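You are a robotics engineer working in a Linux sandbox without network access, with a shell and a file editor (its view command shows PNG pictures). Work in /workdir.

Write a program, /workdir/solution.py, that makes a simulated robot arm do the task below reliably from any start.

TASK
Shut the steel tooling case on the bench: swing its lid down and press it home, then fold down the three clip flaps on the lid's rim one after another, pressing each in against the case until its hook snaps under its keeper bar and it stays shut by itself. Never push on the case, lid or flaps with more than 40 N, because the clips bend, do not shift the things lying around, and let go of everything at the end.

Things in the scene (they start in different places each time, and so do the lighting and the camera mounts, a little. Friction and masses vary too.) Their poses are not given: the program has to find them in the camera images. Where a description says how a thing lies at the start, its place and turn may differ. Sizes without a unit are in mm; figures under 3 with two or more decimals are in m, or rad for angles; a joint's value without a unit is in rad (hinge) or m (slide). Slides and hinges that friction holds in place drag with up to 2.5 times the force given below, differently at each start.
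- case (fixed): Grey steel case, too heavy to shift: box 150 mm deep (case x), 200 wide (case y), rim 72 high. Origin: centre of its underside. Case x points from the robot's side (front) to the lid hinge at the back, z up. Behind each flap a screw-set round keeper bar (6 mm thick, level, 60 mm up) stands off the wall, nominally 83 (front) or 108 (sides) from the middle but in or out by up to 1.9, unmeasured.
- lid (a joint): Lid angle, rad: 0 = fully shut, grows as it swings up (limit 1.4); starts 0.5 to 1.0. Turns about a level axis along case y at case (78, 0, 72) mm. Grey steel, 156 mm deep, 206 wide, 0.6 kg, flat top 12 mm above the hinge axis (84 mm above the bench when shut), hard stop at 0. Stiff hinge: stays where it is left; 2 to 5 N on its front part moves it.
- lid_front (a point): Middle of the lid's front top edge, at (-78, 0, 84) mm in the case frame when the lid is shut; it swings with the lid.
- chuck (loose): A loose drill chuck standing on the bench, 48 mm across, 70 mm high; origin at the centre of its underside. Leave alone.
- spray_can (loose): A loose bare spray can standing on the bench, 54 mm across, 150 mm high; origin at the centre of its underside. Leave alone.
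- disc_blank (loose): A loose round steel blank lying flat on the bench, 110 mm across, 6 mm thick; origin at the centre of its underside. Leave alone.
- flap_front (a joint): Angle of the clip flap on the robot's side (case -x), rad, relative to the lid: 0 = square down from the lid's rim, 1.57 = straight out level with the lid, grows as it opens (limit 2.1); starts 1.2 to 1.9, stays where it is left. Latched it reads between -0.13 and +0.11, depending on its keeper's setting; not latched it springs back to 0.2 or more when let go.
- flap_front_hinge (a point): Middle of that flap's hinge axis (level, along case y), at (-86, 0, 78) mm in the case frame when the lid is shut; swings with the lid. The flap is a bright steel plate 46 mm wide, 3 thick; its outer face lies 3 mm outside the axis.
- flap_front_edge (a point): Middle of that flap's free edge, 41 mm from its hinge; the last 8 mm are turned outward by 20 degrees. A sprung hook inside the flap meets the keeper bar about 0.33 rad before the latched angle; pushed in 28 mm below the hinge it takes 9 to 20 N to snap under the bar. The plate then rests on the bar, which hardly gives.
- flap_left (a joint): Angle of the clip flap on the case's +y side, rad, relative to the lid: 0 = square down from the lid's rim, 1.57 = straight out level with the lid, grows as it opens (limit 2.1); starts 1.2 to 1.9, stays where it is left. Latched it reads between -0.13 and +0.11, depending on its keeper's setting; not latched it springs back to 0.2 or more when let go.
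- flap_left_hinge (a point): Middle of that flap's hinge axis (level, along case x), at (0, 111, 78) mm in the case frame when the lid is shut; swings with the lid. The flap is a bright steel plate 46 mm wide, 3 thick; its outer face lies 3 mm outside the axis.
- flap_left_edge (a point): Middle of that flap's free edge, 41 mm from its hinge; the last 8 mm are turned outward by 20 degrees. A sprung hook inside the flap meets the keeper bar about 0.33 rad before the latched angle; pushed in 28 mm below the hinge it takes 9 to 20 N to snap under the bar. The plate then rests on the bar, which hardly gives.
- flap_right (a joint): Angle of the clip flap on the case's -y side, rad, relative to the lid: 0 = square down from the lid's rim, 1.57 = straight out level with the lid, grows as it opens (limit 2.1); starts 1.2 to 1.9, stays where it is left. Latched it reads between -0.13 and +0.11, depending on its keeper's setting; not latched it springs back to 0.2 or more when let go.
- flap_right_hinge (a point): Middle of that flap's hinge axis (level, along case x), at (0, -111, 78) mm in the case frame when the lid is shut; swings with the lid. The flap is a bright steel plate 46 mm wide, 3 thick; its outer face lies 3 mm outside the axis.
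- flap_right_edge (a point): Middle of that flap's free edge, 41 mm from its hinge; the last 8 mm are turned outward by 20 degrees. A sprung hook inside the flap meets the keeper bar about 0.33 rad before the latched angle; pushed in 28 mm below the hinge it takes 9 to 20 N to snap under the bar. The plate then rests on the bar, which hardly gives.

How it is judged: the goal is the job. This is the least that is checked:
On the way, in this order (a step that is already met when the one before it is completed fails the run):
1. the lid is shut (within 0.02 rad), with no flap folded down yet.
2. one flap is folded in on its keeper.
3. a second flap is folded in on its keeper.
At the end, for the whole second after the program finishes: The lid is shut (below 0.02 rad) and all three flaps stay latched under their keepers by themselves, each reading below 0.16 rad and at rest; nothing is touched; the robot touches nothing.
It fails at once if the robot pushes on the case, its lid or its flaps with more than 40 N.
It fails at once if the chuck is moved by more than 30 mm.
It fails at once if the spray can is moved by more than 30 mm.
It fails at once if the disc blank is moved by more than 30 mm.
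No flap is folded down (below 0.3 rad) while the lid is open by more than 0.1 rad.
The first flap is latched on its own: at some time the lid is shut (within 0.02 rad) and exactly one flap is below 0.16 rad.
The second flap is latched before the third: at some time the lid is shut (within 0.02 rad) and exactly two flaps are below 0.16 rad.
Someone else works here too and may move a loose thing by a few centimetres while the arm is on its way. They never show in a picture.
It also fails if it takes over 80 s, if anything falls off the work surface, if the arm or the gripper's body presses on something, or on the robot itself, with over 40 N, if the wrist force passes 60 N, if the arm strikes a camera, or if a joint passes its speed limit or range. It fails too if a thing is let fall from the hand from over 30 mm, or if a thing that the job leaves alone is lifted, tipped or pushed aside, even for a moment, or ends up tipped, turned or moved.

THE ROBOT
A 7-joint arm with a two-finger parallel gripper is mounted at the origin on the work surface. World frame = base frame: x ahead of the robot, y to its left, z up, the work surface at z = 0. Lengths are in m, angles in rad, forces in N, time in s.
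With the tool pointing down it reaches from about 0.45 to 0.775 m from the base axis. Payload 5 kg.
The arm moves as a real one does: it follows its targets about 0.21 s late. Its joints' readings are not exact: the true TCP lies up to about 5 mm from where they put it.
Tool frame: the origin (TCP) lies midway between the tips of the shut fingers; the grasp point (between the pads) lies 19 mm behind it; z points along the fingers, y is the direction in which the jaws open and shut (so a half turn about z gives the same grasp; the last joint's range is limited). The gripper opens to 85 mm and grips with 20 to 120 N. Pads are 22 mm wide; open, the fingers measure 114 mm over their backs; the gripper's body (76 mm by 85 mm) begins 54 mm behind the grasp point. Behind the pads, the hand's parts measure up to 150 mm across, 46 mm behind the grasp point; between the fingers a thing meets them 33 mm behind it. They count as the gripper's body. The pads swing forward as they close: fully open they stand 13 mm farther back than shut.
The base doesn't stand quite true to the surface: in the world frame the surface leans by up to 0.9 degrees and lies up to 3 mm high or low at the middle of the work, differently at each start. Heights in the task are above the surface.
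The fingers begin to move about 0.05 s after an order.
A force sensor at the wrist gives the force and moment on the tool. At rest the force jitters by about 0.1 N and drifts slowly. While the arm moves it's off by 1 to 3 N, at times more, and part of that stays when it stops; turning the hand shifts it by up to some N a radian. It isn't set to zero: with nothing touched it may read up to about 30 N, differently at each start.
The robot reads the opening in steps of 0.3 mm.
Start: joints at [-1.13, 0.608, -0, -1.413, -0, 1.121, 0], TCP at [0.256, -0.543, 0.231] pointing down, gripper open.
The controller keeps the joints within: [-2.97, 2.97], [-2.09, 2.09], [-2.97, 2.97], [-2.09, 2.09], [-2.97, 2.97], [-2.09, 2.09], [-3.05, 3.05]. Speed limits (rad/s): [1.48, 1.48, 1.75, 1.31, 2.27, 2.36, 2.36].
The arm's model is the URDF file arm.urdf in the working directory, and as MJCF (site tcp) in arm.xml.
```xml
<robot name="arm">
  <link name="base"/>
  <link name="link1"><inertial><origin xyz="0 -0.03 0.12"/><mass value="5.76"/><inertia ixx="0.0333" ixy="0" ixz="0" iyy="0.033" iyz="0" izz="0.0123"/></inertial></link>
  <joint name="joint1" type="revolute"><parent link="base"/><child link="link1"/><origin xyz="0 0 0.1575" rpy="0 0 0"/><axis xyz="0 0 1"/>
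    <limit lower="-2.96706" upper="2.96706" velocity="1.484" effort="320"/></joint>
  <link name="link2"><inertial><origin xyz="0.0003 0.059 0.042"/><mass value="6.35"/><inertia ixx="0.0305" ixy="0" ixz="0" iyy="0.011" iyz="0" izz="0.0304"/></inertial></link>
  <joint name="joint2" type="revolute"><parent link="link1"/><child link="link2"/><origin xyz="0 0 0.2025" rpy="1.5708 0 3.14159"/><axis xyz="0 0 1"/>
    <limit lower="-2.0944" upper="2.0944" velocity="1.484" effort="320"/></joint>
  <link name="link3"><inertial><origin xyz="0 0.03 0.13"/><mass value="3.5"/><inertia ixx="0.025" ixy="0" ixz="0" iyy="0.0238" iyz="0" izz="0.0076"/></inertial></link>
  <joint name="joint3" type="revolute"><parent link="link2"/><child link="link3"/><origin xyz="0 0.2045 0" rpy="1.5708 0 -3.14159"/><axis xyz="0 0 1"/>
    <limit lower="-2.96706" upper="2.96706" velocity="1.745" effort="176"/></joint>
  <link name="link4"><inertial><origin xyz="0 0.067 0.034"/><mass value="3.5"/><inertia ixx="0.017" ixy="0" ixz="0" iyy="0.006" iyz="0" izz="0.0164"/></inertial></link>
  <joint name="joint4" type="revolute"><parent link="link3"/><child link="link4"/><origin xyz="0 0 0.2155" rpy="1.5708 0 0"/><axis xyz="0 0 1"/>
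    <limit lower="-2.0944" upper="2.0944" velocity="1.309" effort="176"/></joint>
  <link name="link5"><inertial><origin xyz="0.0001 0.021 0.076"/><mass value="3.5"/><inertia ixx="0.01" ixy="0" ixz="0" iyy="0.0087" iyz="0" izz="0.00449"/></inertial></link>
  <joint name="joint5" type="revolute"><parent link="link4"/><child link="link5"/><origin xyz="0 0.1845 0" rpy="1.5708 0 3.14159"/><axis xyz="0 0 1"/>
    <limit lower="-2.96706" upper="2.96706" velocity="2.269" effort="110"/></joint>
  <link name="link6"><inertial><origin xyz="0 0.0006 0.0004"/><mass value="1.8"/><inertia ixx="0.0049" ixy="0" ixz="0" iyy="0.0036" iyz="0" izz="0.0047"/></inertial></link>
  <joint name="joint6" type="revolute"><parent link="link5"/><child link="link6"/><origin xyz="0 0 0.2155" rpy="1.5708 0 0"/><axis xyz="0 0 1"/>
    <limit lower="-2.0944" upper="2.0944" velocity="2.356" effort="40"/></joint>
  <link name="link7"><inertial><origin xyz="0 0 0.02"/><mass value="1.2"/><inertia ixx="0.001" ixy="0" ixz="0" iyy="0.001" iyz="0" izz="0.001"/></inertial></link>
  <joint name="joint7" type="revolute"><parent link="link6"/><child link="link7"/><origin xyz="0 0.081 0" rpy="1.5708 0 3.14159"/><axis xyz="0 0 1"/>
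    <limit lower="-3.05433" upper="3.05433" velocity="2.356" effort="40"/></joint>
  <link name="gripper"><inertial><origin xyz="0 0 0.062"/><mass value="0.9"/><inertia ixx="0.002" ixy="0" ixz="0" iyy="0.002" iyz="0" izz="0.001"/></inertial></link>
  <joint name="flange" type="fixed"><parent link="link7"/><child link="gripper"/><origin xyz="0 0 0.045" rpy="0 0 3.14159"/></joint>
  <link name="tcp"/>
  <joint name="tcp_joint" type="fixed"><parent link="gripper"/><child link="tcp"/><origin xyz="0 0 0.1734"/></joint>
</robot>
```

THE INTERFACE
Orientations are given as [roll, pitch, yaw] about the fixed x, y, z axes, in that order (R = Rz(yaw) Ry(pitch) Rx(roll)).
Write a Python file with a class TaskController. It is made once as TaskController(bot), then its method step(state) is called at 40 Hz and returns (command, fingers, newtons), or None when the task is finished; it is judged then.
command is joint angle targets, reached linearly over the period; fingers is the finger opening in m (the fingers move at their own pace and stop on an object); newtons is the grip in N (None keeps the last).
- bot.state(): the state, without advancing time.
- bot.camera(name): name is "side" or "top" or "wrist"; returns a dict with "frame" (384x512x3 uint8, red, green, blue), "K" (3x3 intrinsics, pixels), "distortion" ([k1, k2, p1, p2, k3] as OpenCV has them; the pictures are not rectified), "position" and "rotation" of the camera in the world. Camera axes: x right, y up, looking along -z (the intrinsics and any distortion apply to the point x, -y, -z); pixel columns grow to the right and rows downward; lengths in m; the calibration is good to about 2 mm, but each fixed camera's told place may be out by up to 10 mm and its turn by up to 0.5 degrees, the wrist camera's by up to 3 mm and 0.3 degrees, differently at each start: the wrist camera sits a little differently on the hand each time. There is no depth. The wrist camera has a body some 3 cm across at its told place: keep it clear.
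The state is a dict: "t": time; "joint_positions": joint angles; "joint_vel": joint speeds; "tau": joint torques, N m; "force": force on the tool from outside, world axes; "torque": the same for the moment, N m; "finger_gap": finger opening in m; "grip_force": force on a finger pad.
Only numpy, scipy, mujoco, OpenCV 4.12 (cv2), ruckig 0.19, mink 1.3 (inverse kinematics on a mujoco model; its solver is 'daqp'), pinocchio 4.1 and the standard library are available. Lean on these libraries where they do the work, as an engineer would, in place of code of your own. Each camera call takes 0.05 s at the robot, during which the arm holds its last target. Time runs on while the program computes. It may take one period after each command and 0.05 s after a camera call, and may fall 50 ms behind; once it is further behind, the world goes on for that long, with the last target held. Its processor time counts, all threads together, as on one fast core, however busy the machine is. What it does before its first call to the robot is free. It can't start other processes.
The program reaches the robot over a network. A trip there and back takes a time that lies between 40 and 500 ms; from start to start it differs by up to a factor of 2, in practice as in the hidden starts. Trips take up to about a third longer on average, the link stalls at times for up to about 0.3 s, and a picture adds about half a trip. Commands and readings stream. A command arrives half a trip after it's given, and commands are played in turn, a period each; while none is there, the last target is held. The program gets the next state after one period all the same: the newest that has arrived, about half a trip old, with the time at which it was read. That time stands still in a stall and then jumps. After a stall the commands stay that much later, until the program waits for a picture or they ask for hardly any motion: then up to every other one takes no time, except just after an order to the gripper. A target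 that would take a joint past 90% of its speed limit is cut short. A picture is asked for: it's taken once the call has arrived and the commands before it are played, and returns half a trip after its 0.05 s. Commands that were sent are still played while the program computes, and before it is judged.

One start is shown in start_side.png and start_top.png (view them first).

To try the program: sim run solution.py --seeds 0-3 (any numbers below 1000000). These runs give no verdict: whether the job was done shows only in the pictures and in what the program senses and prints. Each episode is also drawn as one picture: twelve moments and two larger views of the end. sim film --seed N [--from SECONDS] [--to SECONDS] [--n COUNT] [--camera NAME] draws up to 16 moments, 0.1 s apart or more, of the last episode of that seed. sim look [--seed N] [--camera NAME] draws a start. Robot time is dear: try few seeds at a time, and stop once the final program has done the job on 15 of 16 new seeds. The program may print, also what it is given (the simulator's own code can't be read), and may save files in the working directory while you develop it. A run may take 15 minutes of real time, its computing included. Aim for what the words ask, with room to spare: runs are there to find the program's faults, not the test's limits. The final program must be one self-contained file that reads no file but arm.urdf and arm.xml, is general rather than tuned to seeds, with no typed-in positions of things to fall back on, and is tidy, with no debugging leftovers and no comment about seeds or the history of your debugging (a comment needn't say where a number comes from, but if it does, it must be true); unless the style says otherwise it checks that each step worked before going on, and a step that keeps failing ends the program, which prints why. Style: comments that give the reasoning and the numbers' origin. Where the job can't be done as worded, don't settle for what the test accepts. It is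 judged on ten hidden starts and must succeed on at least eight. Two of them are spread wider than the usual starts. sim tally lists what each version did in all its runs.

View /workdir/start_side.png

View /workdir/start_top.png

```bash
cd /workdir; ls -la; cat arm.xml; sim --help; nproc; python -V
```

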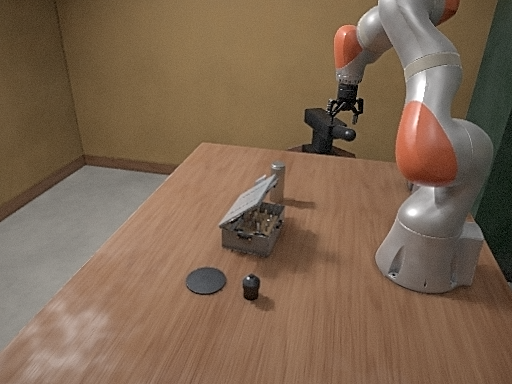

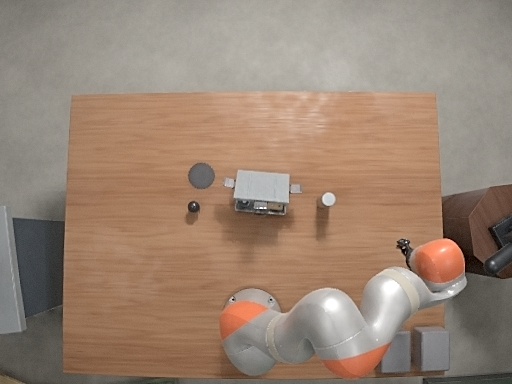

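```text
total 548
drwxr-xr-x  3 agent agent   4096 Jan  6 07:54 .
drwxr-xr-x 23 root  root    4096 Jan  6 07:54 ..
-rw-r--r--  1 agent agent   3293 Jan  1  1970 arm.urdf
-rw-r--r--  1 agent agent   2247 Jan  1  1970 arm.xml
drwxr-xr-x  2 agent agent   4096 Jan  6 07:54 pics
-rw-r--r--  1 agent agent 294210 Jan  1  1970 start_side.png
-rw-r--r--  1 agent agent 245159 Jan  1  1970 start_top.png
<mujoco model="arm">
  <compiler angle="radian" eulerseq="XYZ"/>
  <worldbody>
    <body name="link1" pos="0 0 0.1575" euler="0 0 0">
      <joint name="joint1" axis="0 0 1" range="-2.96706 2.96706" armature="6.59"/>
      <inertial pos="0 -0.03 0.12" mass="5.76" fullinertia="0.0333 0.033 0.0123 0 0 0"/>
      <body name="link2" pos="0 0 0.2025" euler="1.5708 0 3.14159">
        <joint name="joint2" axis="0 0 1" range="-2.0944 2.0944" armature="6.58"/>
        <inertial pos="0.0003 0.059 0.042" mass="6.35" fullinertia="0.0305 0.011 0.0304 0 0 0"/>
        <body name="link3" pos="0 0.2045 0" euler="1.5708 0 -3.14159">
          <joint name="joint3" axis="0 0 1" range="-2.96706 2.96706" armature="3.12"/>
          <inertial pos="0 0.03 0.13" mass="3.5" fullinertia="0.025 0.0238 0.0076 0 0 0"/>
          <body name="link4" pos="0 0 0.2155" euler="1.5708 0 0">
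            <joint name="joint4" axis="0 0 1" range="-2.0944 2.0944" armature="3.12"/>
            <inertial pos="0 0.067 0.034" mass="3.5" fullinertia="0.017 0.006 0.0164 0 0 0"/>
            <body name="link5" pos="0 0.1845 0" euler="1.5708 0 3.14159">
              <joint name="joint5" axis="0 0 1" range="-2.96706 2.96706" armature="1.76"/>
              <inertial pos="0.0001 0.021 0.076" mass="3.5" fullinertia="0.01 0.0087 0.00449 0 0 0"/>
              <body name="link6" pos="0 0 0.2155" euler="1.5708 0 0">
                <joint name="joint6" axis="0 0 1" range="-2.0944 2.0944" armature="0.512"/>
                <inertial pos="0 0.0006 0.0004" mass="1.8" fullinertia="0.0049 0.0036 0.0047 0 0 0"/>
                <body name="link7" pos="0 0.081 0" euler="1.5708 0 3.14159">
                  <joint name="joint7" axis="0 0 1" range="-3.05433 3.05433" armature="0.504"/>
                  <inertial pos="0 0 0.02" mass="1.2" fullinertia="0.001 0.001 0.001 0 0 0"/>
                  <body name="gripper" pos="0 0 0.045" euler="0 0 3.14159">
                    <inertial pos="0 0 0.062" mass="0.9" diaginertia="0.002 0.002 0.001"/>
                    <site name="tcp" pos="0 0 0.1734"/>
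                  </body>
                </body>
              </body>
            </body>
          </body>
        </body>
      </body>
    </body>
  </worldbody>
</mujoco>usage: sim [-h] {run,look,film,tally} ...

positional arguments:
  {run,look,film,tally}

options:
  -h, --help            show this help message and exit
4
Python 3.13.15
```

```bash
cd /workdir; for c in run look film tally; do sim $c --help; done; ls pics; pip list 2>/dev/null
```

```bash
cd /workdir; for s in 0 1 2 3 4 5 6 7; do sim look --seed $s --camera top; done; sim look --seed 0 --camera wrist; sim look --seed 0; ls pics
```

```text
usage: sim run [-h] [--seeds SEEDS] [--film] program

positional arguments:
  program

options:
  -h, --help     show this help message and exit
  --seeds SEEDS
  --film
usage: sim look [-h] [--seed SEED] [--camera CAMERA]

options:
  -h, --help       show this help message and exit
  --seed SEED
  --camera CAMERA
usage: sim film [-h] [--seed SEED] [--from START] [--to STOP] [--n N]
                [--camera CAMERA]

options:
  -h, --help       show this help message and exit
  --seed SEED
  --from START
  --to STOP
  --n N
  --camera CAMERA
usage: sim tally [-h] [program]

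positional arguments:
  program

options:
  -h, --help  show this help message and exit
```

```text
picture: /workdir/pics/look_1.png
picture: /workdir/pics/look_2.png
picture: /workdir/pics/look_3.png
picture: /workdir/pics/look_4.png
picture: /workdir/pics/look_5.png
picture: /workdir/pics/look_6.png
picture: /workdir/pics/look_7.png
picture: /workdir/pics/look_8.png
picture: /workdir/pics/look_9.png
picture: /workdir/pics/look_10.png
look_1.png
look_10.png
look_2.png
look_3.png
look_4.png
look_5.png
look_6.png
look_7.png
look_8.png
look_9.png
```

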